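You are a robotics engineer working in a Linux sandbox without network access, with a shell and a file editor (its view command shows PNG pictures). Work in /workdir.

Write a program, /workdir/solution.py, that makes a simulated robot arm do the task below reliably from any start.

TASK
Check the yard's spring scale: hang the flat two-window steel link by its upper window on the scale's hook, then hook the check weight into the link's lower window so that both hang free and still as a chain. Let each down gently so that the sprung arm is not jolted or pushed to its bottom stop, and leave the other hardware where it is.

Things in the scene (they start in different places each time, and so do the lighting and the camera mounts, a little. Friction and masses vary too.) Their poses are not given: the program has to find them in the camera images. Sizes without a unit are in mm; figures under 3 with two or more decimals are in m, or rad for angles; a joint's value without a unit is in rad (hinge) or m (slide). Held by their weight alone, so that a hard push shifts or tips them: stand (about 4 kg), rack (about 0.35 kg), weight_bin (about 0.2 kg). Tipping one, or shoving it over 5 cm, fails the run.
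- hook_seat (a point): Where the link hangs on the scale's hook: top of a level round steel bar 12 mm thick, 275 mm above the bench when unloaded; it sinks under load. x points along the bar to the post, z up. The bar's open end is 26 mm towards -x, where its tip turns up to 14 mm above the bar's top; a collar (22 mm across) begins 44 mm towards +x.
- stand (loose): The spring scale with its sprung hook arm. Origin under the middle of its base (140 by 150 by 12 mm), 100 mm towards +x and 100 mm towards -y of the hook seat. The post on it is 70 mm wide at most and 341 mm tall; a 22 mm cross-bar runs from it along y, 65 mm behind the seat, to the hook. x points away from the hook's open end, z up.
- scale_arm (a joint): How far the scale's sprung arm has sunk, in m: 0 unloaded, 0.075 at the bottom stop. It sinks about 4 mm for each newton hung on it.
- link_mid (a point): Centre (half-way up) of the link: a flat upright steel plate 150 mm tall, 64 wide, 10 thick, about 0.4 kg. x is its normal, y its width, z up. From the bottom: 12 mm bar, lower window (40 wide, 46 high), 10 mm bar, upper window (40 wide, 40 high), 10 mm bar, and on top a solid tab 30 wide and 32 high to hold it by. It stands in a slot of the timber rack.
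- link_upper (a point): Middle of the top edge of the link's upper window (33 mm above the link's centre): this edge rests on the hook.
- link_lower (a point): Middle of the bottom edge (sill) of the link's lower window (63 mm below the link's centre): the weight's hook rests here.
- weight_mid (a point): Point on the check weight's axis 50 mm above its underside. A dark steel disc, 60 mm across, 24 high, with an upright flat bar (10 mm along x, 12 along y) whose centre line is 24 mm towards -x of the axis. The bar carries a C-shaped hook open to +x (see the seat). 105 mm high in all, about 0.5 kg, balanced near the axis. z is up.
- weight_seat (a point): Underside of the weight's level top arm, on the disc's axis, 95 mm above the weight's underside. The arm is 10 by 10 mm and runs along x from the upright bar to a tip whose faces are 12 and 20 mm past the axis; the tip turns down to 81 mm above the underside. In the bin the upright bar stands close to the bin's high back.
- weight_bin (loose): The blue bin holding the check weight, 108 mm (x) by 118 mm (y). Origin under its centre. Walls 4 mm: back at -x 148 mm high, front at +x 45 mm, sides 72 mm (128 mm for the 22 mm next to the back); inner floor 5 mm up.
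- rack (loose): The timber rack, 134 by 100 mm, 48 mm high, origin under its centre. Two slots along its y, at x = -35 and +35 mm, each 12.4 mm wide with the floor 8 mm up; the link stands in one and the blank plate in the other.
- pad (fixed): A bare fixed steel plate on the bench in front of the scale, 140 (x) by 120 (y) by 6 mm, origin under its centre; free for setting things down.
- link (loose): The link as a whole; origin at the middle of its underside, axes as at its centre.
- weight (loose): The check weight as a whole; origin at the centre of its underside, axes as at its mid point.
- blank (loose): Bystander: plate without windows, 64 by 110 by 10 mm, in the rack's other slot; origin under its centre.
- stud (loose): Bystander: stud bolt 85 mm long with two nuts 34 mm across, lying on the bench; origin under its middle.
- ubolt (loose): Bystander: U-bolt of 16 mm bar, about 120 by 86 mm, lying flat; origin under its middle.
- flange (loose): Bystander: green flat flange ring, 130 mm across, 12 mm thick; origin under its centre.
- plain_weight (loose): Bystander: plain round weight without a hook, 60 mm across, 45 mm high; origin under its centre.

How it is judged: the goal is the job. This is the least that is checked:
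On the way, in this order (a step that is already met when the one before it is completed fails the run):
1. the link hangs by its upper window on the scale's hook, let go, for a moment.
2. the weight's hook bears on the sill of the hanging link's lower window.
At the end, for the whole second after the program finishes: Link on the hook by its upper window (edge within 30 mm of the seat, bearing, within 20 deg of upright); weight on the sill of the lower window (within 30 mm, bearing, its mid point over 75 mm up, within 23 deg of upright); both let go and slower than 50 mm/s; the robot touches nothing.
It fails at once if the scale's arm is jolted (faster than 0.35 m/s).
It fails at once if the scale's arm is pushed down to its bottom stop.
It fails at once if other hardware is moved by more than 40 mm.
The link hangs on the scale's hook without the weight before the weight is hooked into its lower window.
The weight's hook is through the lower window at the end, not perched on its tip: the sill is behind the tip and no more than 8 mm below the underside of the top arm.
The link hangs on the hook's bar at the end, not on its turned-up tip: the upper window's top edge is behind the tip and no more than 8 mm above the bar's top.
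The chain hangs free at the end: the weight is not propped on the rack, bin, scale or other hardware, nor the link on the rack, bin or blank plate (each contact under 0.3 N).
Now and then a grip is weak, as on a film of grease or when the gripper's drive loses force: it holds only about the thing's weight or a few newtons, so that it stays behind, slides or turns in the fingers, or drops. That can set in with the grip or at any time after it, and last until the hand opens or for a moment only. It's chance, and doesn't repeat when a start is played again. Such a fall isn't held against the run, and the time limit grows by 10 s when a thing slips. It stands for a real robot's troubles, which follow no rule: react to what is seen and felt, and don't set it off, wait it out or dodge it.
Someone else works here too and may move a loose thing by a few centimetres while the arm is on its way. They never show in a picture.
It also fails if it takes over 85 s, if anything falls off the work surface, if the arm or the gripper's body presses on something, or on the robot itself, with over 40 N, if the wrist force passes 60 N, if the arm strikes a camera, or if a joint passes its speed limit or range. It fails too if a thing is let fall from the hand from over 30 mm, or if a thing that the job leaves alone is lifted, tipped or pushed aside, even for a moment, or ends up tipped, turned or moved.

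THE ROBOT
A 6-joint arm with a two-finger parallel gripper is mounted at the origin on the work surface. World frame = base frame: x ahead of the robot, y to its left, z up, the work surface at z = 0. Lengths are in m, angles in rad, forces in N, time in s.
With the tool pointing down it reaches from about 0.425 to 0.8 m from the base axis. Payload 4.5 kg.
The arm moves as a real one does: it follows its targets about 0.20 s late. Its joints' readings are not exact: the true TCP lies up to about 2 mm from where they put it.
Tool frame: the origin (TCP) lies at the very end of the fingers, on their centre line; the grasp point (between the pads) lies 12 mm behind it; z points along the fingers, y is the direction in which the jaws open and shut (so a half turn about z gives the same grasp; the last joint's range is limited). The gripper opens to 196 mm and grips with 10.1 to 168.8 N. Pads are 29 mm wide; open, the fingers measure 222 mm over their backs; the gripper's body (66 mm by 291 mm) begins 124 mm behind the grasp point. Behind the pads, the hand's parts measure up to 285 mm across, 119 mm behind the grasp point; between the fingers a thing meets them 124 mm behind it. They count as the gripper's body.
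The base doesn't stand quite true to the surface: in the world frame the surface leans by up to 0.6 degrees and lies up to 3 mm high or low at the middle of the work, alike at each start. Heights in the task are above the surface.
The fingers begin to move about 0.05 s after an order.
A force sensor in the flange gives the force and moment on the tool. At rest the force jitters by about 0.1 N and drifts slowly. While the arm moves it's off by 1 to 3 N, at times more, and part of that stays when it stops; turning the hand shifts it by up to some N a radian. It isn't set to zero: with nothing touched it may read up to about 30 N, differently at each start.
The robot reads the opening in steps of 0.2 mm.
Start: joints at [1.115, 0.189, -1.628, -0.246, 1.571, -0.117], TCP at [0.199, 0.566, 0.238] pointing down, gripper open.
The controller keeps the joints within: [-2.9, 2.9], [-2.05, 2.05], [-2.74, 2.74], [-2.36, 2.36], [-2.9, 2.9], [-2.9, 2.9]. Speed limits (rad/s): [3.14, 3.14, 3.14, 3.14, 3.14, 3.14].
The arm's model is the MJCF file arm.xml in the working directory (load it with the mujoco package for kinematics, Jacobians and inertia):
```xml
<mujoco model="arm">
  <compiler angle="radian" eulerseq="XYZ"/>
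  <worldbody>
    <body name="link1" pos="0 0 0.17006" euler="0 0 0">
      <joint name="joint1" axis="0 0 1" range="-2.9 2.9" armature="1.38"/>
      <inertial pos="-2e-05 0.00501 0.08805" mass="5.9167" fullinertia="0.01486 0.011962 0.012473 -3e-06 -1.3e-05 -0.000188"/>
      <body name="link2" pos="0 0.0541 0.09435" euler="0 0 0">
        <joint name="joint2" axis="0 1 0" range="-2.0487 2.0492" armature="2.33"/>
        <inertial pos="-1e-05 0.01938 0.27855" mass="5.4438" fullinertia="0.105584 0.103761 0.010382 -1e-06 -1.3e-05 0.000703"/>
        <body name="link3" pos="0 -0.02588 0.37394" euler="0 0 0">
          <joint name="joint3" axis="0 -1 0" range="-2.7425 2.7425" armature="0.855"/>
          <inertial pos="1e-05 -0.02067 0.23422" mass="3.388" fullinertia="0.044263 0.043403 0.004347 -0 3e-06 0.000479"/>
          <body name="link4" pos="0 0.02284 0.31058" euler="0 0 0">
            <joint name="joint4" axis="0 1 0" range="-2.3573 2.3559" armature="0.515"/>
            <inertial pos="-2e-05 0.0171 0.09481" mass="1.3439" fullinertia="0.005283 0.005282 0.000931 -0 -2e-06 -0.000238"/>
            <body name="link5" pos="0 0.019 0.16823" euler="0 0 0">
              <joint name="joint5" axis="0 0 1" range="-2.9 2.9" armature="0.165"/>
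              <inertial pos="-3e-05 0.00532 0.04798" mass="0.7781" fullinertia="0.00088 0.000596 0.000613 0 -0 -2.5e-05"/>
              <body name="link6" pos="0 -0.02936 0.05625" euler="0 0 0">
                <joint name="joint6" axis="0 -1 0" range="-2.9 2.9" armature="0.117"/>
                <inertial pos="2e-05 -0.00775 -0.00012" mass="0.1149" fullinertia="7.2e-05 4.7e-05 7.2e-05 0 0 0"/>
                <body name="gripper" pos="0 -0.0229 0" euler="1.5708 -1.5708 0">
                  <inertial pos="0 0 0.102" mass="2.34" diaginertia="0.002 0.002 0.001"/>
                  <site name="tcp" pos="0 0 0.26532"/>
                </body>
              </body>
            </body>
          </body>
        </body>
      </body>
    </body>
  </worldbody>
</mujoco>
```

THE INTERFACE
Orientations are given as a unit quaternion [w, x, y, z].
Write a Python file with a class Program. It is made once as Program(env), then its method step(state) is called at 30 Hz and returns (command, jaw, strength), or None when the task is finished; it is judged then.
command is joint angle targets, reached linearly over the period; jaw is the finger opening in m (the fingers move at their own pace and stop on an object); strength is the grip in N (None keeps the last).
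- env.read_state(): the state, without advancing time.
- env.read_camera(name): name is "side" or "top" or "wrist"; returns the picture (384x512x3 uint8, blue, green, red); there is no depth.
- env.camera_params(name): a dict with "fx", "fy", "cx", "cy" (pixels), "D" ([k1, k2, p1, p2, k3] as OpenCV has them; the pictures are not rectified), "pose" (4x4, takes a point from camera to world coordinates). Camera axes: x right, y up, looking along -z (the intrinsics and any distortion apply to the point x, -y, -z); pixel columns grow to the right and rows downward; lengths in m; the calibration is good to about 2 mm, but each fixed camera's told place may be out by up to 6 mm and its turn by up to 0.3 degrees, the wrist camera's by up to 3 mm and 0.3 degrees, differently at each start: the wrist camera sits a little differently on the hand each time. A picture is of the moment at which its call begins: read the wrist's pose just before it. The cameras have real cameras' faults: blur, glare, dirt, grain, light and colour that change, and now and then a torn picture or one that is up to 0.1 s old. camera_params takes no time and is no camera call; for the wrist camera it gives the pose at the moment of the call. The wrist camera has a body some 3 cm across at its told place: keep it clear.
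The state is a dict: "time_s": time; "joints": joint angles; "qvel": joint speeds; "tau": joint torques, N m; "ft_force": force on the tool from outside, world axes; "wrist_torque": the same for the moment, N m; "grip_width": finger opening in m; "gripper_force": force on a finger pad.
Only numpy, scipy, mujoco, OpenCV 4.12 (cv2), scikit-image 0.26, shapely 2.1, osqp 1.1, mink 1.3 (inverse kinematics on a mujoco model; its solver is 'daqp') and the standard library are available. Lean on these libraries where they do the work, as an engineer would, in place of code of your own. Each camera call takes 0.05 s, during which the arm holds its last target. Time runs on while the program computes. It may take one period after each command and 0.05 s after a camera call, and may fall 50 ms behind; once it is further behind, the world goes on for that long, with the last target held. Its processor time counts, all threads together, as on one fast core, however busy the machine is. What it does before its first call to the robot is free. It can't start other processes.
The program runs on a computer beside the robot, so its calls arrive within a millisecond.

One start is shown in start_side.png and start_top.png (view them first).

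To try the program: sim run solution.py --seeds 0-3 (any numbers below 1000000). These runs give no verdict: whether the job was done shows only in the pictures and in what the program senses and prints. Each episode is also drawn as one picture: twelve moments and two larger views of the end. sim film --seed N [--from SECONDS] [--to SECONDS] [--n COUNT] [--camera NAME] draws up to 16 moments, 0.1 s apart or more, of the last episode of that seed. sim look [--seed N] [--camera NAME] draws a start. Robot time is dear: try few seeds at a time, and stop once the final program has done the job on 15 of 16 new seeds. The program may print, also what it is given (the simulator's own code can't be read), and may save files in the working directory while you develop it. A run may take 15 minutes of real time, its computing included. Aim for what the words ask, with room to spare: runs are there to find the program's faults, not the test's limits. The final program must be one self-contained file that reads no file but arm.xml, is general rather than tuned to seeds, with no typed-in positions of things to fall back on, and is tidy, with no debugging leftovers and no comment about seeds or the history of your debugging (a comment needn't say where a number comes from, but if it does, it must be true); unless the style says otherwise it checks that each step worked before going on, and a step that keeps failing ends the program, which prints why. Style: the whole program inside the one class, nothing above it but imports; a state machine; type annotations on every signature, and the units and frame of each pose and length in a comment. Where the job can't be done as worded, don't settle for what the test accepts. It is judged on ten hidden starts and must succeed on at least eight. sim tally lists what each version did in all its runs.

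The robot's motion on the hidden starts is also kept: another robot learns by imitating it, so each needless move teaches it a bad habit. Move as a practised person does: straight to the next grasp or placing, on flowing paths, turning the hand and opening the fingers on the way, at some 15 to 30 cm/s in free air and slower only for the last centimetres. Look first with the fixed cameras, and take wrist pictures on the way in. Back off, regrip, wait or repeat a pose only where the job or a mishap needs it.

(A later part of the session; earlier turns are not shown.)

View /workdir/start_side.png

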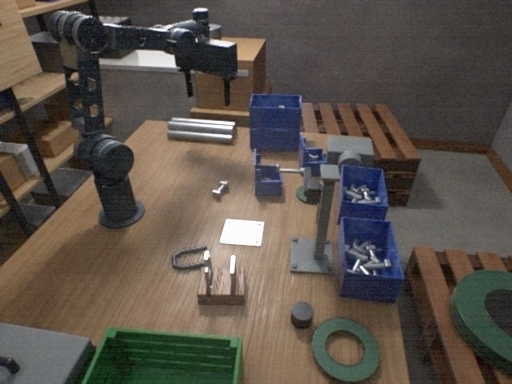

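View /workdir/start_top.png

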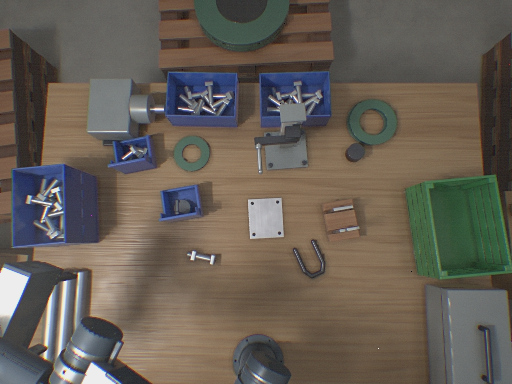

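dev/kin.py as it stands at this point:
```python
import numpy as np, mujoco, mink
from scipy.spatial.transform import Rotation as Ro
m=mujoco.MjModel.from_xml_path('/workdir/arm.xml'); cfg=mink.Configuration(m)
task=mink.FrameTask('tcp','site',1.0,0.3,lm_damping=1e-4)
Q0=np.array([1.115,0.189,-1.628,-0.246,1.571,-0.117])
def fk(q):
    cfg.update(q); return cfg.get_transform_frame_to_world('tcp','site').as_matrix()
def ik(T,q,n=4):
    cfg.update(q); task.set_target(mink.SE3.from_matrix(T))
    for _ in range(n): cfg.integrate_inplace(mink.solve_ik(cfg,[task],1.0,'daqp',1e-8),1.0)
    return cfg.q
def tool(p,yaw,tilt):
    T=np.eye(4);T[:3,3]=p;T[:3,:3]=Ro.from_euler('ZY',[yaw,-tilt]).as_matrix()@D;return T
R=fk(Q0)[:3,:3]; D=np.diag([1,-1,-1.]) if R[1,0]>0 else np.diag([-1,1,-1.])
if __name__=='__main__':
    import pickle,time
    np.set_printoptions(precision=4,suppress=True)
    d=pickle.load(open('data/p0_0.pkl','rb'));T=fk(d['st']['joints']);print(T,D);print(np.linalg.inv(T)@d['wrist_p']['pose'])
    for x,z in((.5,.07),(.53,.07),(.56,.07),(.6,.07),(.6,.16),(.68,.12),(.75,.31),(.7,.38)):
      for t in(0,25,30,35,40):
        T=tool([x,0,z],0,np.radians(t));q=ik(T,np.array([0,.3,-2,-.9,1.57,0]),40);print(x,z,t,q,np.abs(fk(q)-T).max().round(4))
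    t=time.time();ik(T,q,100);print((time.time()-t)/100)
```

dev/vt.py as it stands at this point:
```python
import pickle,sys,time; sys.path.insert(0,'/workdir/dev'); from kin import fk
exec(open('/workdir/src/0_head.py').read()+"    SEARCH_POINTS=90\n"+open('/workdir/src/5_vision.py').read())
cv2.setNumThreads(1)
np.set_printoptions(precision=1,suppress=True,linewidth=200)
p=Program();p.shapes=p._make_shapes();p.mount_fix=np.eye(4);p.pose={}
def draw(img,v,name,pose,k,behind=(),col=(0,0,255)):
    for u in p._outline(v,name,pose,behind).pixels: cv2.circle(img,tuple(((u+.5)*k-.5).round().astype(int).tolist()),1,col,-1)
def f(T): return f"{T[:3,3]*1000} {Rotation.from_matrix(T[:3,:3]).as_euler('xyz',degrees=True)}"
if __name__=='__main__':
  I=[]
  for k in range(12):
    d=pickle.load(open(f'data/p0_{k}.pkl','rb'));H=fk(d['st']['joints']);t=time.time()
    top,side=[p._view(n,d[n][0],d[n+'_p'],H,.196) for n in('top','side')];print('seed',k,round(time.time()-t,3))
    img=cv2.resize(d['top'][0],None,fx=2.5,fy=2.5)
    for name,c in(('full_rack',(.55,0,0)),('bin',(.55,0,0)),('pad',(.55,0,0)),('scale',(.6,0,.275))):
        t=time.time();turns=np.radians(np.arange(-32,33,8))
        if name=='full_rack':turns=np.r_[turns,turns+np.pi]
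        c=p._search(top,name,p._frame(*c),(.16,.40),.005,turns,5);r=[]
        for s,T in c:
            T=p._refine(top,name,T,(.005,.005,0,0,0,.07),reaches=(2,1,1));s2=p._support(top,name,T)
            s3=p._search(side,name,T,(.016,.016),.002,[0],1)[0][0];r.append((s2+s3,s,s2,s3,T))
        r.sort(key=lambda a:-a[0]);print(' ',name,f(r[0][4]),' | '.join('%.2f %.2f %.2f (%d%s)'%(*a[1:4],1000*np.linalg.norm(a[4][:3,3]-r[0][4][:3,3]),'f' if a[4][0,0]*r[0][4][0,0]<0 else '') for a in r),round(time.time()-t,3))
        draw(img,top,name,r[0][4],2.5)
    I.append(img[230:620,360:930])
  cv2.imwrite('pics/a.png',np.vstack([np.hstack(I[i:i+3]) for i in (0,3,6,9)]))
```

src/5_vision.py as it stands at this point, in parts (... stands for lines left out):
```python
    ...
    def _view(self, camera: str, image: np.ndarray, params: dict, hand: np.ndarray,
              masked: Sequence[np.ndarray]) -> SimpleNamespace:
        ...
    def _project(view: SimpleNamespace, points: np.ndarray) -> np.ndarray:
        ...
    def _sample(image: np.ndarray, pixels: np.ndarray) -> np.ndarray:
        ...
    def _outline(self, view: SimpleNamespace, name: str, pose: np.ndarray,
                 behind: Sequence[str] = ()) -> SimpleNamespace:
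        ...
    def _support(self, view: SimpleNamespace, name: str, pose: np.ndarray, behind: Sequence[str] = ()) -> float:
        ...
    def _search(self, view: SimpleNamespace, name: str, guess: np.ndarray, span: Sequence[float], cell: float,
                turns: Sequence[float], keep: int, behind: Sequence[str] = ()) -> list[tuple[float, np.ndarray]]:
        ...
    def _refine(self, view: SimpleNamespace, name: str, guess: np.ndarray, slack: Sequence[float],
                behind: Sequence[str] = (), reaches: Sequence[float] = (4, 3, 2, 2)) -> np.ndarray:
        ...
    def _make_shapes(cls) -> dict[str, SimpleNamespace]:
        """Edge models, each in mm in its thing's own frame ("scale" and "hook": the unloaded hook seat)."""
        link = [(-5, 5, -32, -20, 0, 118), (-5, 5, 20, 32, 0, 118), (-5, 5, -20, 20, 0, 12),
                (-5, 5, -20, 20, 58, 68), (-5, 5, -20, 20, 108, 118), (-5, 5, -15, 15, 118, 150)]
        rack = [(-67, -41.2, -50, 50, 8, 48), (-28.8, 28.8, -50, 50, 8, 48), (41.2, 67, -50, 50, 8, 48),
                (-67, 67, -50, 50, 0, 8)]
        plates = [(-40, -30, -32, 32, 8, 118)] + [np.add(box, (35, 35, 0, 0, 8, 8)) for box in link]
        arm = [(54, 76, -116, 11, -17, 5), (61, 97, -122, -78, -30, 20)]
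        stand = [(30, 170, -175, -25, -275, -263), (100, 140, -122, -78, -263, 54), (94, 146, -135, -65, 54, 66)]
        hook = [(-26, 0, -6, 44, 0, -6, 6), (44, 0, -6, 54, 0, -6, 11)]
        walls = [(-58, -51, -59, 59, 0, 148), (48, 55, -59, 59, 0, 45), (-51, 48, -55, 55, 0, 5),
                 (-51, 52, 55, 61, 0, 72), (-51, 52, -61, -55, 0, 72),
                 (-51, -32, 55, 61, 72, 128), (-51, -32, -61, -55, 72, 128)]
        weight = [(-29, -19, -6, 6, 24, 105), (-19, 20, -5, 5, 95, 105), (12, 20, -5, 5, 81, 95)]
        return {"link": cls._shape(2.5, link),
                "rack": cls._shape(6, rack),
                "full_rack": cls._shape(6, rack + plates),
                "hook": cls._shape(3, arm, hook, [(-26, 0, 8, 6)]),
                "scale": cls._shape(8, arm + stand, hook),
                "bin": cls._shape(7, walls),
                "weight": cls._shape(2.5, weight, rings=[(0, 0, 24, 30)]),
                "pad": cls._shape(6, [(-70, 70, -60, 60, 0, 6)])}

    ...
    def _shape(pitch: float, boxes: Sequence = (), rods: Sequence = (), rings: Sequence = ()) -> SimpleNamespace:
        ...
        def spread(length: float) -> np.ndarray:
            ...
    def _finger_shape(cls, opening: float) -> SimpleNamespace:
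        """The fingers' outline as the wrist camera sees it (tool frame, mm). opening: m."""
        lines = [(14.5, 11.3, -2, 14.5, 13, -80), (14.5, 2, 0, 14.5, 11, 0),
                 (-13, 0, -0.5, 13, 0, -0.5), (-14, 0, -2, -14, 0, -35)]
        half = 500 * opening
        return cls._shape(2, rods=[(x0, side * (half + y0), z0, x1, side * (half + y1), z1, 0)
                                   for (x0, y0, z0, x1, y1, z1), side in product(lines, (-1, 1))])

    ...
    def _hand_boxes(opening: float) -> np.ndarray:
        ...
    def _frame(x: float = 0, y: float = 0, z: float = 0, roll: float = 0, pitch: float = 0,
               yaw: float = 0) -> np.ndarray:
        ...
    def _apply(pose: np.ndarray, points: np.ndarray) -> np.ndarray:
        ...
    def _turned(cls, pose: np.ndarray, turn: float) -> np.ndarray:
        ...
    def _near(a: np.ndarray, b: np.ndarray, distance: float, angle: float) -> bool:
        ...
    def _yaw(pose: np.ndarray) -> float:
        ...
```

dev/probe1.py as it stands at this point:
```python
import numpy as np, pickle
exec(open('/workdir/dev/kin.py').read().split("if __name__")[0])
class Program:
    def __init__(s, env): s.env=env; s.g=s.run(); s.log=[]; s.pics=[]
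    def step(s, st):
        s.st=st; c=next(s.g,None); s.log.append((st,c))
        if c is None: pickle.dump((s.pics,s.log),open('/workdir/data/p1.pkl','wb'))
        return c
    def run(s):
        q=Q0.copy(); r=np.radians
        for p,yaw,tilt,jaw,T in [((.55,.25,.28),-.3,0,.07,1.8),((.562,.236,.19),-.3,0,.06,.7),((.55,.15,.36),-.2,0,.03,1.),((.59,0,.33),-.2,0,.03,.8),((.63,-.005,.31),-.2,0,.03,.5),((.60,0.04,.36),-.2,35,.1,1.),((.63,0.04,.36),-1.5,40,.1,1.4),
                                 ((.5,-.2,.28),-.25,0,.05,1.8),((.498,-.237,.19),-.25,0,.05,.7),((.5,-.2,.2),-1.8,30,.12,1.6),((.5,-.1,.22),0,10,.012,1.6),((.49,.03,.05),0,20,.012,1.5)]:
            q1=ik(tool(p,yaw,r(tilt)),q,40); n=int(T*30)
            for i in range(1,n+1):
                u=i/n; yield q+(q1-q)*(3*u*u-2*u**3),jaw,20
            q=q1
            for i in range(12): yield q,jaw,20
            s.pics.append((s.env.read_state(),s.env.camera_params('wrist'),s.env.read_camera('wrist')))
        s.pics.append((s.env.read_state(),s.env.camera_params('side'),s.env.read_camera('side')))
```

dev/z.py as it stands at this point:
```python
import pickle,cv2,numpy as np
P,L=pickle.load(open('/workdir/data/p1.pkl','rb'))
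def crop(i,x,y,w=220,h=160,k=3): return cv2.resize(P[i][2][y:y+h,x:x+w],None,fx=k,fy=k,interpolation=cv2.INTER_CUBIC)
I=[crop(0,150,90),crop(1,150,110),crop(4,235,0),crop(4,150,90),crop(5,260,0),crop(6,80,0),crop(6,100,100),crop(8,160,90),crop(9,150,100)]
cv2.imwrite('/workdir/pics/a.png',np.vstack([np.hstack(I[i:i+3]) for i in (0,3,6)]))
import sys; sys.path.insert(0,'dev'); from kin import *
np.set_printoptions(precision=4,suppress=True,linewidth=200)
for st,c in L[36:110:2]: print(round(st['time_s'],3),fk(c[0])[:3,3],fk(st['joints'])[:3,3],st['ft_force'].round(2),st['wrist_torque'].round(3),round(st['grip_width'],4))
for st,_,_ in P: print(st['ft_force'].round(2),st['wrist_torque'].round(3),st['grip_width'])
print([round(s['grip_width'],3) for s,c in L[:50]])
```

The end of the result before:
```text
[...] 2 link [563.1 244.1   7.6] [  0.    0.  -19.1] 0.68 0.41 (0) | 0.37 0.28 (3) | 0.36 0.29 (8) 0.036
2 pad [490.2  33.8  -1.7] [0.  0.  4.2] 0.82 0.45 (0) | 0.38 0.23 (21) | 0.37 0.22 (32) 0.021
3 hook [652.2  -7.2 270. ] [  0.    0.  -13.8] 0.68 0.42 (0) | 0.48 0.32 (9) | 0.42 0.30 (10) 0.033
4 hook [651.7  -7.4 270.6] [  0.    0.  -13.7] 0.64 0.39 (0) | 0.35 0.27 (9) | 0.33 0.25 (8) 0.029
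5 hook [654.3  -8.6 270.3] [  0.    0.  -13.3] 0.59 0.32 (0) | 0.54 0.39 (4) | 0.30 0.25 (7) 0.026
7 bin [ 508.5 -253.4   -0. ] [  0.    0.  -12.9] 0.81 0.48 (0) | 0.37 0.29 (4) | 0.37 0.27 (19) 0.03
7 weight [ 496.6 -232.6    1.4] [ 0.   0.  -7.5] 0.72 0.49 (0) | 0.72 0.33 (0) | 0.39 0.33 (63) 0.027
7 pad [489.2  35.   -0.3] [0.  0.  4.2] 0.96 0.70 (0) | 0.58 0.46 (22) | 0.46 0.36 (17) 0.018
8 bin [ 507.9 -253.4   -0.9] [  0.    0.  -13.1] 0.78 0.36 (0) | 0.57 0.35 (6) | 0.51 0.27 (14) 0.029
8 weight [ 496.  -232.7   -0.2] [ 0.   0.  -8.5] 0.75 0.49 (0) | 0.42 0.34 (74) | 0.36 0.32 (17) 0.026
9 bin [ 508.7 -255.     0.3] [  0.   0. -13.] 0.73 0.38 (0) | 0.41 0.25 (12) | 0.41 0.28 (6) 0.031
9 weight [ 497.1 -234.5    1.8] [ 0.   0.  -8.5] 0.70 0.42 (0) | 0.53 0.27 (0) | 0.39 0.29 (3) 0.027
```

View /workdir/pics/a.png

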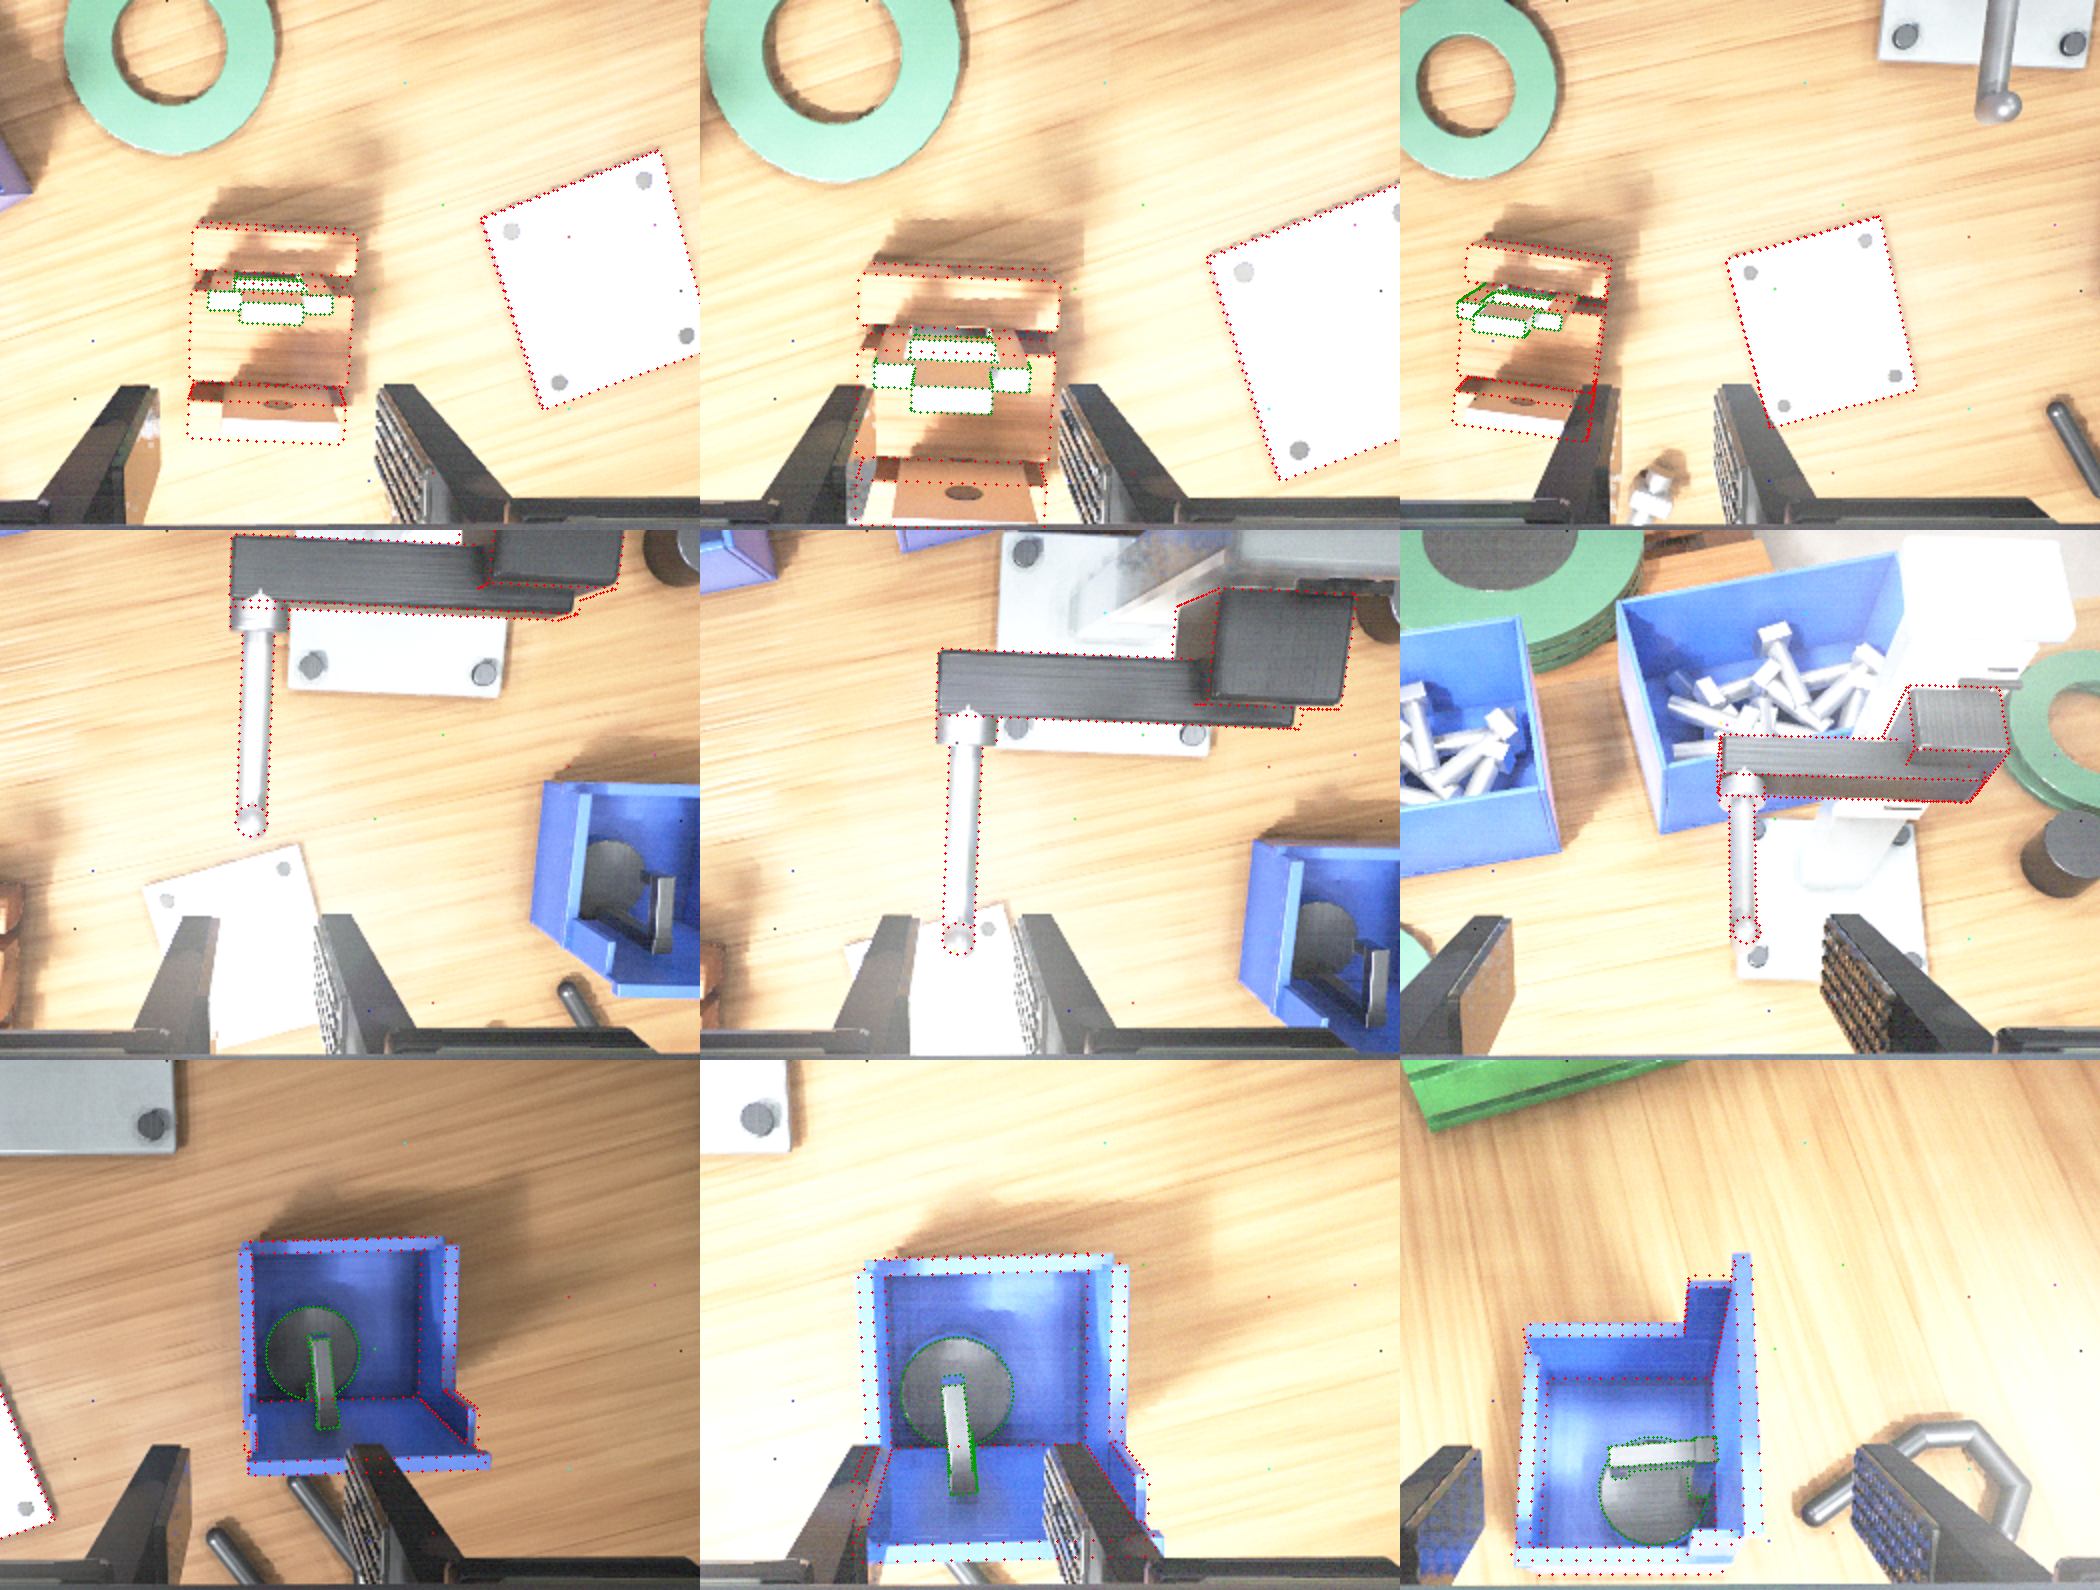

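```bash
cd /workdir; python - <<'E'
s=open('src/5_vision.py').read()
s=s.replace('''[(14.5, 11.3, -2, 14.5, 13, -80), (14.5, 2, 0, 14.5, 11, 0),
                 (-13, 0, -0.5, 13, 0, -0.5), (-14, 0, -2, -14, 0, -35)]''','''[(14.5, 12, -2, 14.5, 13.7, -80), (14.5, 3, 0, 14.5, 11, 0),
                 (-13, 0.6, -0.5, 13, 0.6, -0.5), (-14, 0.6, -2, -14, 0.6, -35)]''').replace("(61, 97, -122, -78, -30, 20)","(62, 97, -121, -79, -30, 20)")
open('src/5_vision.py','w').write(s)
E
OMP_NUM_THREADS=1 python dev/vt2.py | sed -n '1p;13,24p;34,36p'
cat > src/1_main.py <<'E'
    """Hangs the link on the scale's hook, then hooks the check weight into the link.

    A state machine: each state is a generator that yields one command per period and returns the
    name of the next state. A failed check raises Mishap, which leads to the "recover" state.

    The weight is regripped on the pad: the bin's high back only admits a grip on its top arm, but
    that arm has to be free to enter the link, with the hand leaning back from the scale's hook.

    Poses are 4x4 matrices. Lengths are in m and angles in rad unless a comment says mm. The things'
    own frames are those of the task; "hook" is the hook seat. self.pose holds them in the world frame.
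    """

    class Mishap(Exception):
        """A step did not work."""

    Command = tuple[np.ndarray, float, float]  # joint targets (rad), jaw opening (m), grip (N)
    Motion = Generator[Command, None, None]
    State = Generator[Command, None, str]

    PERIOD = 1 / 30  # s
    TRIES = 4  # failures of one state that end the program
    FAST, BRISK, SLOW, GENTLE, CREEP = 0.30, 0.16, 0.08, 0.045, 0.008  # TCP speeds, m/s
    TURN_RATE = 1.0  # of the hand, rad/s
    FIRM, LOOSE = 60.0, 10.1  # grips, N
    BUMP = 12.0  # change of wrist force that counts as a collision, N
    SEARCH_POINTS = 90  # edge points per pose in a grid search
    SEEN = 0.45  # least edge support of a thing that counts as found

    # Heights above the underside of their thing or the bench, m.
    SEAT_HEIGHT, SLOT_FLOOR, BIN_FLOOR, PAD_TOP = 0.275, 0.008, 0.005, 0.006
    LINK_EDGE, LINK_SILL, WEIGHT_SEAT = 0.108, 0.012, 0.095
    SINK = {"link": 0.016, "weight": 0.020}  # how far each lowers the scale's arm, m

    # Grasps: TCP x and z in the thing's frame (m), lean of the hand towards its -x (rad),
    # width held and jaw opening for coming and going (m).
    TAB = SimpleNamespace(thing="link", x=0.0, z=0.125, lean=0.0, width=0.030, opening=0.056)
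    ARM = SimpleNamespace(thing="weight", x=0.007, z=0.084, lean=0.17, width=0.010, opening=0.030)
    BAR = SimpleNamespace(thing="weight", x=-0.031, z=0.077, lean=0.30, width=0.012, opening=0.030)

    def __init__(self, env: object) -> None:
        cv2.setNumThreads(1)
        self.env = env
        self.arm = mink.Configuration(mujoco.MjModel.from_xml_path("arm.xml"))
        self.reach = mink.FrameTask("tcp", "site", position_cost=1.0, orientation_cost=0.3, lm_damping=1e-4)
        self.limits = [mink.ConfigurationLimit(self.arm.model, min_distance_from_limits=0.02)]
        self.shapes = self._make_shapes()
        self.blend = np.hanning(13)[1:-1]  # rounds the path's corners and its changes of speed
        self.trail: deque[np.ndarray] = deque(maxlen=len(self.blend))  # recent joint solutions, rad
        self.lead = np.eye(4)  # TCP pose that runs ahead of the arm along the path, world
        self.mount_fix = np.eye(4)  # correction of the wrist camera's told pose, tool frame
        self.pose: dict[str, np.ndarray] = {}  # last known poses, world
        self.grasp: SimpleNamespace | None = None  # the grasp now held
        self.in_hand = np.eye(4)  # pose of the held thing, tool frame
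        self.tare: np.ndarray | None = None  # wrist force when a guarded move began, world, N
        self.jaw, self.strength = self.TAB.opening, self.FIRM
        self.sensed: dict = {}
        self.machine = self._run()

    def step(self, state: dict) -> Command | None:
        self.sensed = state
        return next(self.machine, None)

    def _run(self) -> Motion:
        states = {"survey": self._survey, "fetch_link": self._fetch_link, "hang_link": self._hang_link,
                  "fetch_weight": self._fetch_weight, "set_down": self._set_down, "regrip": self._regrip,
                  "hook_weight": self._hook_weight, "check_chain": self._check_chain}
        self._halt()
        state = "survey"
        while state != "done":
            try:
                state = yield from states[state]()
            except self.Mishap as mishap:
                print(f"{state}: {mishap}")
                return
        print("The link and the weight hang still on the scale.")

    # ------------------------------------------------------------------ states

    def _survey(self) -> State:
        """Find the things with the fixed cameras and calibrate the wrist camera on the fingers."""
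        self._calibrate_wrist()
        top, side = self._look("top"), self._look("side")
        turns = np.radians(np.arange(-32, 33, 8))
        for name, height in (("pad", 0), ("bin", 0), ("scale", self.SEAT_HEIGHT), ("full_rack", 0)):
            middle = self._frame(0.58, 0, height)  # of the arm's reach, world
            ranked = []
            for _, pose in self._search(top, name, middle, (0.18, 0.40), 0.005,
                                        np.r_[turns, turns + np.pi] if name == "full_rack" else turns, 5):
                pose = self._refine(top, name, pose, (0.005, 0.005, 0, 0, 0, 0.07), reaches=(2, 1, 1))
                second = sum(score for score, _ in self._search(side, name, pose, (0.016, 0.016), 0.002, [0], 1))
                ranked.append((self._support(top, name, pose) + second, pose))
            score, self.pose[name] = max(ranked, key=lambda pair: pair[0])
            if score < self.SEEN:
                raise self.Mishap(f"the fixed cameras do not show the {name}")
            taken = self._project(top, self._apply(self.pose[name], self.shapes[name].points))
            cv2.fillConvexPoly(top.soft, cv2.convexHull(taken.round().astype(np.int32)), (0, 0))
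        self.pose["hook"], self.pose["rack"] = self.pose.pop("scale"), self.pose.pop("full_rack")
        link = self.pose["rack"] @ self._frame(0.035, 0, self.SLOT_FLOOR)
        self.pose["link"] = link if link[0, 0] > 0 else self._turned(link, np.pi)
        self.pose["weight"] = self.pose["bin"] @ self._frame(-0.015, 0, self.BIN_FLOOR)
        yield from self._tick()
        return "fetch_link"

    def _fetch_link(self) -> State:
        """Take the link by its tab and draw it out of the rack."""
        yield from self._pick(self.TAB, 0.085, 0.045, self._see_racked_link)
        yield from self._move(self._raised(self.lead, 0.055), self.BRISK)
        self.tare = None
        return "hang_link"

    def _hang_link(self) -> State:
        """Pass the upper window over the hook's tip and let the link down on the bar."""
        def link_at(x: float, z: float) -> np.ndarray:
            """TCP pose (world) that puts the upper window's top edge at x, z (hook frame, m)."""
            return self._carrying(self.pose["hook"] @ self._frame(x, 0, z - self.LINK_EDGE))

        yield from self._climb(link_at(-0.085, 0.021), 0.27)
        yield from self._home_in(lambda back: link_at(-back, 0.021), 0.085, 0.055, self._see_hook)
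        self._guard()
        yield from self._move(link_at(-0.003, 0.021), self.SLOW)
        yield from self._move(link_at(-0.003, -self.SINK["link"]), self.GENTLE)
        yield from self._settle()
        self._look("wrist")
        yield from self._release()
        yield from self._move(self._raised(self.lead @ self._frame(-0.05), 0.02), self.BRISK)
        self._look("wrist")
        return "fetch_weight"

    def _fetch_weight(self) -> State:
        """Take the weight by its top arm and lift it out of the bin."""
        yield from self._pick(self.ARM, 0.115, 0.075, self._see_binned_weight)
        centred = self.pose["weight"].copy()
        centred[:2, 3] = (centred[:2, 3] + self.pose["bin"][:2, 3]) / 2
        yield from self._move(self._raised(self.lead, 0.008), self.SLOW)
        yield from self._move(self._carrying(self._raised(centred, 0.095)), self.BRISK)
        self.tare = None
        return "set_down"

    def _set_down(self) -> State:
        """Stand the weight on the pad."""
        spot = self._pad_spot()
        yield from self._move(self._carrying(self._raised(spot, 0.09)), self.FAST, short=0.07)
        yield from self._move(self._carrying(self._raised(spot, 0.03)), self.FAST)
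        self._look("wrist")
        yield from self._move(self._carrying(self._raised(spot, 0.003)), self.SLOW)
        yield from self._settle()
        self._look("wrist")
        yield from self._touch_down()
        yield from self._release()
        return "regrip"

    def _regrip(self) -> State:
        """Slide the open fingers back along the weight and take it by its upright bar."""
        yield from self._move(self._gripping(self.BAR), self.SLOW)
        yield from self._settle()
        self._look("wrist")
        yield from self._close(self.BAR)
        yield from self._move(self._raised(self.lead, 0.02), self.BRISK)
        return "hook_weight"

    def _hook_weight(self) -> State:
        """Pass the weight's tip through the lower window and let the weight down on the sill."""
        def weight_at(x: float, z: float) -> np.ndarray:
            """TCP pose (world) that puts the weight's seat x ahead of and z above the sill at rest, m."""
            edge = self._apply(self.pose["link"], np.array([0, 0, self.LINK_EDGE]))
            drop = self.LINK_EDGE - self.LINK_SILL + self.WEIGHT_SEAT
            return self._carrying(self._frame(*edge, yaw=self._yaw(self.pose["link"])) @ self._frame(x, 0, z - drop))

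        yield from self._home_in(lambda back: weight_at(-back, 0.025), 0.075, 0.045, self._see_hung_link, self.BRISK)
        self._guard()
        yield from self._move(weight_at(0.001, 0.025), self.SLOW)
        yield from self._move(weight_at(0.001, -self.SINK["weight"]), self.GENTLE)
        yield from self._settle()
        self._look("wrist")
        yield from self._release()
        yield from self._move(self.lead @ self._frame(-0.055, 0, -0.035), self.BRISK)
        return "check_chain"

    def _check_chain(self) -> State:
        yield from self._settle()
        for _ in range(8):
            self._look("wrist")
            yield from self._tick(3)
        self._look("side")
        return "done"

E
cat > src/2_moves.py <<'E'
    # ------------------------------------------------------------------ handling

    def _home_in(self, goal: Callable[[float], np.ndarray], far: float, near: float,
                 see: Callable[[SimpleNamespace], bool], speed: float = FAST) -> Motion:
        """Approach from goal(far) to goal(near), looking on the way until two pictures agree.

        goal gives the TCP pose (world) for a stand-off in m; see updates self.pose from a picture.
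        """
        yield from self._move(goal(far), speed)
        last = None
        for _ in range(7):
            if see(self._look("wrist")):
                if last is not None and self._near(goal(near), last, 0.005, 0.07):
                    yield from self._move(goal(near), self.SLOW, short=0.002)
                    return
                last = goal(near)
                yield from self._move(goal(far), self.BRISK, short=0.015)
                yield from self._move(last, self.SLOW)
            yield from self._tick(2)
        raise self.Mishap("the wrist camera does not show the target")

    def _pick(self, grasp: SimpleNamespace, far: float, near: float,
              see: Callable[[SimpleNamespace], bool]) -> Motion:
        """Come down on a thing and grip it. far, near: heights above the grasp for looking, m."""
        self.jaw = grasp.opening
        yield from self._home_in(lambda up: self._raised(self._gripping(grasp), up), far, near, see)
        self._guard()
        yield from self._move(self._gripping(grasp), self.BRISK, short=0.04)
        yield from self._move(self._gripping(grasp), self.SLOW)
        yield from self._settle(0.003)
        yield from self._close(grasp)

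    def _close(self, grasp: SimpleNamespace, strength: float = FIRM) -> Motion:
        """Shut the fingers, check the width held and note how the thing sits in the hand."""
        self.tare = None
        self.jaw, self.strength = 0.0, strength
        yield from self._tick(5)
        for _ in range(20):
            before = self.sensed["grip_width"]
            yield from self._tick(2)
            if before - self.sensed["grip_width"] < 0.0005:
                break
        if abs(self.sensed["grip_width"] - grasp.width) > 0.004:
            raise self.Mishap(f"the fingers missed the {grasp.thing}")
        held = np.linalg.inv(self._hand()) @ self.pose[grasp.thing]
        # The flat pads centre the thing and square it to themselves.
        self.in_hand = self._frame(held[0, 3], 0, held[2, 3], np.pi, np.arctan2(-held[2, 0], held[0, 0]))
        self.grasp = grasp

    def _release(self) -> Motion:
        """Open the fingers and note where the thing was left."""
        grasp, self.grasp, self.tare = self.grasp, None, None
        self.pose[grasp.thing] = self._hand() @ self.in_hand
        self.jaw = grasp.opening
        for _ in range(30):
            yield from self._tick()
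            if self.sensed["grip_width"] > grasp.width + 0.004:
                return
        raise self.Mishap("the fingers do not open")

    def _touch_down(self) -> Motion:
        """Lower the held thing until the surface takes its weight."""
        free = []
        for _ in range(60):
            self.lead = self._raised(self.lead, -self.CREEP * self.PERIOD)
            yield from self._tick()
            if len(free) < 6:
                free.append(self.sensed["ft_force"][2])
            elif self.sensed["ft_force"][2] > np.mean(free) + 3:
                self._halt()
                return
        raise self.Mishap("the weight does not touch down")

    def _pad_spot(self) -> np.ndarray:
        """Pose (world) for the weight on the pad, turned from the hook's heading only as the elbow needs."""
        point = self._apply(self.pose["pad"], np.array([0.032, 0, self.PAD_TOP]))
        for turn in (0, 0.2, -0.2, 0.4, -0.4, 0.6, -0.6, 0.8):
            spot = self._frame(*point, yaw=self._yaw(self.pose["hook"]) + turn)
            if self._reachable(self._gripping(self.BAR, spot)):
                break
        return spot

    def _gripping(self, grasp: SimpleNamespace, pose: np.ndarray | None = None) -> np.ndarray:
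        """TCP pose (world) of a grasp on its thing at pose (world; by default where it was last known)."""
        pose = self.pose[grasp.thing] if pose is None else pose
        return pose @ self._frame(grasp.x, 0, grasp.z, np.pi, -grasp.lean)

    def _carrying(self, pose: np.ndarray) -> np.ndarray:
        """TCP pose (world) that brings the held thing to pose (world)."""
        return pose @ np.linalg.inv(self.in_hand)

    # ------------------------------------------------------------------ motion

    def _move(self, goal: np.ndarray, speed: float, short: float = 0.0) -> Motion:
        """Run the lead pose to goal (TCP, world), or to `short` m before it, without stopping the arm.

        The path is straight in radius, bearing and height, so that long moves sweep round the base.
        """
        ends = np.array([[np.hypot(*p[:2, 3]), np.arctan2(p[1, 3], p[0, 3]), p[2, 3]] for p in (self.lead, goal)])
        length = np.linalg.norm((ends[1] - ends[0]) * (1, ends[:, 0].mean(), 1))
        start = Rotation.from_matrix(self.lead[:3, :3])
        turn = (Rotation.from_matrix(goal[:3, :3]) * start.inv()).as_rotvec()
        count = max(1, round(max(length / speed, np.linalg.norm(turn) / self.TURN_RATE) / self.PERIOD))
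        for done in range(count):
            if length * (1 - done / count) < short:
                return
            share = (done + 1) / count
            radius, bearing, height = ends[0] + share * (ends[1] - ends[0])
            self.lead = self._frame(radius * np.cos(bearing), radius * np.sin(bearing), height)
            self.lead[:3, :3] = (Rotation.from_rotvec(share * turn) * start).as_matrix()
            yield from self._tick()

    def _climb(self, goal: np.ndarray, height: float) -> Motion:
        """Rise steeply to a TCP height (world, m), already edging towards goal (TCP, world)."""
        rise = height - self.lead[2, 3]
        if rise > 0:
            way = goal[:2, 3] - self.lead[:2, 3]
            way *= min(1.0, 0.3 * rise / (np.linalg.norm(way) + 1e-9))
            yield from self._move(self._frame(*way, rise) @ self.lead, self.FAST)

    def _settle(self, within: float = 0.001) -> Motion:
        """Let the arm catch up with the lead pose to `within` m."""
        for _ in range(25):
            if self._near(self._hand(), self.lead, within, 0.02):
                return
            yield from self._tick()

    def _tick(self, count: int = 1) -> Motion:
        """Follow the lead pose for some periods, watching the grip and the wrist force."""
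        for _ in range(count):
            self.trail.append(self._solve(self.lead, 3))
            yield np.average(self.trail, axis=0, weights=self.blend), self.jaw, self.strength
            if self.grasp and self.sensed["grip_width"] < self.grasp.width - 0.005:
                thing, self.grasp = self.grasp.thing, None
                raise self.Mishap(f"the {thing} slipped out of the fingers")
            if self.tare is not None and np.linalg.norm(self.sensed["ft_force"] - self.tare) > self.BUMP:
                self._halt()
                raise self.Mishap("the hand met something")

    def _guard(self) -> None:
        """From now on treat a change of wrist force as a collision."""
        self.tare = np.array(self.sensed["ft_force"])

    def _halt(self) -> None:
        """Drop the rest of the path and stay where the arm is."""
        self.lead = self._hand()
        self.trail.extend([np.array(self.sensed["joints"])] * len(self.blend))

    def _hand(self) -> np.ndarray:
        """Present TCP pose, world."""
        self.arm.update(np.array(self.sensed["joints"]))
        return self.arm.get_transform_frame_to_world("tcp", "site").as_matrix()

    def _solve(self, pose: np.ndarray, rounds: int) -> np.ndarray:
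        """Joint angles (rad) for a TCP pose (world), starting from the last solution."""
        self.arm.update(self.trail[-1])
        self.reach.set_target(mink.SE3.from_matrix(pose))
        for _ in range(rounds):
            change = mink.solve_ik(self.arm, [self.reach], 1.0, "daqp", 1e-8, limits=self.limits)
            self.arm.integrate_inplace(change, min(1.0, 0.025 / (np.abs(change).max() + 1e-9)))
        return self.arm.q

    def _reachable(self, pose: np.ndarray) -> bool:
        """Whether the arm reaches a TCP pose (world) with room left in every joint."""
        joints = self._solve(pose, 70)
        return bool((self.arm.model.jnt_range[:, 1] - np.abs(joints)).min() > 0.06
                    and np.linalg.norm(self.reach.compute_error(self.arm)) < 0.001)

E
cat > src/3_see.py <<'E'
    # ------------------------------------------------------------------ finding things

    def _look(self, camera: str, mask_hand: bool = True) -> SimpleNamespace:
        """Take a picture."""
        self.sensed = self.env.read_state()
        params = self.env.camera_params(camera)
        masked = self._hand_boxes(self.sensed["grip_width"]) if mask_hand else ()
        return self._view(camera, self.env.read_camera(camera), params, self._hand(), masked)

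    def _calibrate_wrist(self) -> None:
        """Correct the wrist camera's told pose so that the fingers appear where they are."""
        view = self._look("wrist", mask_hand=False)
        self.shapes["fingers"] = self._finger_shape(self.sensed["grip_width"])
        seen = self._refine(view, "fingers", view.hand, (0.003, 0.003, 0.003, 0, 0, 0.005), reaches=(8, 6, 4, 3, 2))
        if self._support(view, "fingers", seen) < 0.7:
            raise self.Mishap("the wrist camera does not show the fingers")
        self.mount_fix = np.linalg.inv(seen) @ view.hand @ self.mount_fix

    def _locate(self, view: SimpleNamespace, name: str, guess: np.ndarray, span: Sequence[float],
                turns: Sequence[float], tilt: float = 0.0, behind: Sequence[str] = ()) -> bool:
        """Look for a thing about guess (world) and note its pose if it is there.

        span: half-widths along world x and y, m; turns: headings to try, rad; tilt: its likely lean, rad.
        """
        slack = (0.004, 0.004, 0.002, tilt, tilt, 0.06)
        poses = [self._refine(view, name, pose, slack, behind)
                 for _, pose in self._search(view, name, guess, span, 0.002, turns, 3, behind)]
        supports = [self._support(view, name, pose, behind) for pose in poses]
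        if max(supports, default=0) < self.SEEN:
            return False
        self.pose[name] = poses[np.argmax(supports)]
        return True

    def _level(self, name: str, height: float) -> np.ndarray:
        """A thing's last known pose (world), set upright at a height in m."""
        return self._frame(*self.pose[name][:2, 3], height, yaw=self._yaw(self.pose[name]))

    def _see_racked_link(self, view: SimpleNamespace) -> bool:
        return self._locate(view, "link", self._level("link", self.SLOT_FLOOR), (0.09, 0.06), self.TURNS, 0.01, ["rack"])

    def _see_hook(self, view: SimpleNamespace) -> bool:
        return self._locate(view, "hook", self._level("hook", self.SEAT_HEIGHT), (0.06, 0.06), self.TURNS)

    def _see_binned_weight(self, view: SimpleNamespace) -> bool:
        return (self._locate(view, "bin", self._level("bin", 0), (0.06, 0.06), self.TURNS)
                and self._locate(view, "weight", self._raised(self.pose["bin"], self.BIN_FLOOR), (0.034, 0.034),
                                 self.TURNS, behind=["bin"]))

    def _see_hung_link(self, view: SimpleNamespace) -> bool:
        height = self.pose["hook"][2, 3] - self.SINK["link"] - self.LINK_EDGE
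        return self._locate(view, "link", self._level("hook", height), (0.05, 0.05), self.TURNS, 0.04)

    TURNS = np.linspace(-0.27, 0.27, 7)

E
cat >> src/5_vision.py <<'E'

    @classmethod
    def _raised(cls, pose: np.ndarray, height: float) -> np.ndarray:
        """A world pose moved up by `height` m."""
        return cls._frame(z=height) @ pose
E
cat > dev/wrap.py <<'E'

import pickle, glob, time, sys
Base=Program
def fmt(T): return f"{(T[:3,3]*1000).round(1)} {Rotation.from_matrix(T[:3,:3]).as_euler('xyz',degrees=True).round(1)}"
class Program(Base):
    def __init__(s,env):
        np.set_printoptions(suppress=True,linewidth=200)
        s.L=[];s.P=[];s.T=[];s.cur=''
        for n in 'survey fetch_link hang_link check_link fetch_weight set_down regrip hook_weight check_chain recover seek pick_up'.split():
            if hasattr(s,'_'+n): setattr(s,'_'+n,s.wrap(n,getattr(s,'_'+n)))
        super().__init__(env)
    def say(s,*a): s.T.append(f"{s.sensed['time_s']:6.2f} "+' '.join(map(str,a)))
    def wrap(s,n,f):
        def g():
            s.cur=n; s.t0=s.sensed['time_s']; s.say('==',n)
            try: return (yield from f())
            except s.Mishap as e: s.say('!!',e); raise
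        return g
    def _view(s,c,im,p,h,m):
        s.P.append(dict(cam=c,im=im,p=p,hand=h,mask=m,st=s.sensed,fix=s.mount_fix,pose=dict(s.pose),in_hand=s.in_hand,grasp=s.grasp and vars(s.grasp),state=s.cur));return super()._view(c,im,p,h,m)
    def _locate(s,v,n,*a,**k):
        s.sup=[];r=super()._locate(v,n,*a,**k);s.say(f'  #{len(s.P)-1}',n,r,fmt(s.pose[n]),np.round(s.sup,2));return r
    def _support(s,*a,**k):
        r=super()._support(*a,**k)
        if hasattr(s,'sup'): s.sup.append(r)
        return r
    def step(s,st):
        try: c=super().step(st)
        except Exception:
            import traceback;traceback.print_exc(file=sys.stdout);c=None
        c=s.fault(st,c)
        s.L.append((st,c,s.cur))
        if not hasattr(s,'f'): s.f=open('/workdir/data/run_TAG.pkl','wb');s.n=[0,0,0]
        pickle.dump((s.L[s.n[0]:],s.P[s.n[1]:],s.T[s.n[2]:]),s.f);s.f.flush();s.n=[len(s.L),len(s.P),len(s.T)]
        return c
    def fault(s,st,c): return c
E
cat > dev/ld.py <<'E'
import pickle,sys
sys.path[:0]=['/workdir','/workdir/dev']
import numpy as np,cv2
from kin import fk
from solution import Program,Rotation,SimpleNamespace
np.set_printoptions(precision=1,suppress=True,linewidth=200)
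def load(tag):
    L,P,T=[],[],[];f=open(f'/workdir/data/run_{tag}.pkl','rb')
    while True:
        try:a,b,c=pickle.load(f)
        except EOFError:return L,P,T
        L+=a;P+=b;T+=c
p=Program(None)
def view(d):
    p.mount_fix=d['fix'];p.pose=dict(d['pose']);p.in_hand=d['in_hand'];p.grasp=d['grasp'] and SimpleNamespace(**d['grasp']);p.sensed=d['st']
    return p._view(d['cam'],d['im'],d['p'],d['hand'],d['mask'])
def f(T): return f"{T[:3,3]*1000} {Rotation.from_matrix(T[:3,:3]).as_euler('xyz',degrees=True)}"
def draw(img,v,name,pose,k=1,col=(0,0,255)):
    for u in p._outline(v,name,pose).pixels: cv2.circle(img,tuple(((u+.5)*k-.5).round().astype(int).tolist()),int(k>1.6),col,-1)
if __name__=='__main__':
    L,P,T=load(sys.argv[1]);m=sys.argv[2]
    if m=='log':print('\n'.join(T))
    if m=='tr':
        for st,c,n in L:
            if float(sys.argv[3])<=st['time_s']<=float(sys.argv[4]) and c:print('%.2f'%st['time_s'],n,fk(c[0])[:3,3]*1000,fk(st['joints'])[:3,3]*1000,st['ft_force'],st['wrist_torque']*100,'%.1f %.1f'%(st['grip_width']*1000,st['gripper_force']))
    if m=='pics':
        I=[]
        for i in (map(int,sys.argv[3:]) if sys.argv[3:] else range(3,len(P))):
            d=P[i];v=view(d);im=d['im'].copy()
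            if d['grasp']:draw(im,v,d['grasp']['thing'],d['hand']@P[min(i+1,len(P)-1)]['in_hand'],col=(0,200,0))
            for n,X in P[min(i+1,len(P)-1)]['pose'].items():
                if n in d['pose'] and not np.array_equal(X,d['pose'][n]):draw(im,v,n,X)
            im=im[:290] if d['cam']=='wrist' else im[60:350]
            cv2.putText(im,f"#{i} {d['state']} {d['st']['time_s']:.1f}",(5,283),0,.55,(0,255,255),1);I.append(im)
        while len(I)%4:I.append(I[0]*0)
        cv2.imwrite('/workdir/pics/a.png',np.vstack([np.hstack(I[i:i+4]) for i in range(0,len(I),4)]))
E
cat > dev/go.sh <<'E'
#!/bin/bash
# usage: [FAULT=file] go.sh seed...
cd /workdir; cat src/*.py > solution.py
one(){ s=$1; t=$s$SUF; (cat solution.py; sed "s/TAG/$t/" dev/wrap.py; [ -n "$FAULT" ] && cat $FAULT) > dev/t_$t.py; sim run dev/t_$t.py --seeds $s 2>&1 | grep -v '^1 run' | sed 's/(forces smoothed.*limit)//'; rm dev/t_$t.py; }
for s in "$@"; do one $s; done
E
chmod +x dev/go.sh; time dev/go.sh 1; python dev/ld.py 1 log; python dev/ld.py 1 pics
```

View /workdir/pics/a.png

```text
0 [-1.5  1.5 -0.6] [ 0.  0. -0.] 0.9
0.07 [-1.4  1.5 -1.2] [ 0.  0. -0.] 0.81
0.06 [-1.3  1.5 -2.5] [ 0.  0. -0.] 0.8
0.03 [-1.1  1.1 -2.7] [ 0.  0. -0.] 0.76
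0.03 [-1.   1.1 -3.6] [ 0.   0.  -0.1] 0.69
0.03 [-1.   1.1 -3.5] [ 0.  0. -0.] 0.68
0.1 [-1.5  1.5 -0.7] [-0.  0.  0.] 0.91
0.1 [-1.4  1.5 -0.3] [-0.   0.   0.1] 0.83
0.05 [-1.4  1.5 -1.4] [ 0.  0. -0.] 0.81
0.05 [-1.4  1.4 -1.1] [ 0.   0.  -0.1] 0.77
0.12 [-1.5  1.5 -0.5] [0. 0. 0.] 0.84
0.012 [-0.9  1.3 -3.1] [ 0.   0.  -0.1] 0.93
0.012 [-0.7  1.3 -4.3] [ 0.   0.  -0.1] 0.82
3 hook [652.3  -7.2 273.2] [  0.    0.  -13.8] 0.73 0.43 (0) | 0.48 0.33 (9) | 0.42 0.29 (10) 0.039
4 hook [652.   -7.4 273.5] [  0.    0.  -13.8] 0.68 0.40 (0) | 0.43 0.23 (3) | 0.36 0.24 (9) 0.03
5 hook [654.9  -8.5 271.1] [  0.    0.  -14.2] 0.60 0.39 (0) | 0.46 0.28 (2) | 0.29 0.22 (12) 0.032
seed 1: stopped at 7.50 s: the arm or the gripper's body pressed on something with over 40 N (gripper body/arm wrist3 on stand_c2) (7.5 s, 0.49 s of it while the program computed)
  peaks : {'wrist_N': 42.73, 'joint_speed': 0.19}
seed 1 drawn, picture: /workdir/pics/film_14_1.png
  0.00 == survey
  0.68 == fetch_link
  4.11   #3 link False [ 469.9 -291.2    8. ] [0.  0.  1.7] [0.34 0.38 0.32]
  4.22   #4 link False [ 469.9 -291.2    8. ] [0.  0.  1.7] [0.42 0.33 0.33]
  4.34   #5 link True [ 546.5 -279.9    7.8] [ 0.  -0.3 -0.7] [0.4  0.49 0.4 ]
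  5.39   #6 link True [ 612.9 -291.9    7.7] [0.  0.1 0.6] [0.57 0.65 0.7 ]
  6.38   #7 link True [ 689.  -251.8    8. ] [-0.   0.2  0.6] [0.52 0.3  0.25]

real	0m9.172s
user	0m0.033s
sys	0m0.012s
```

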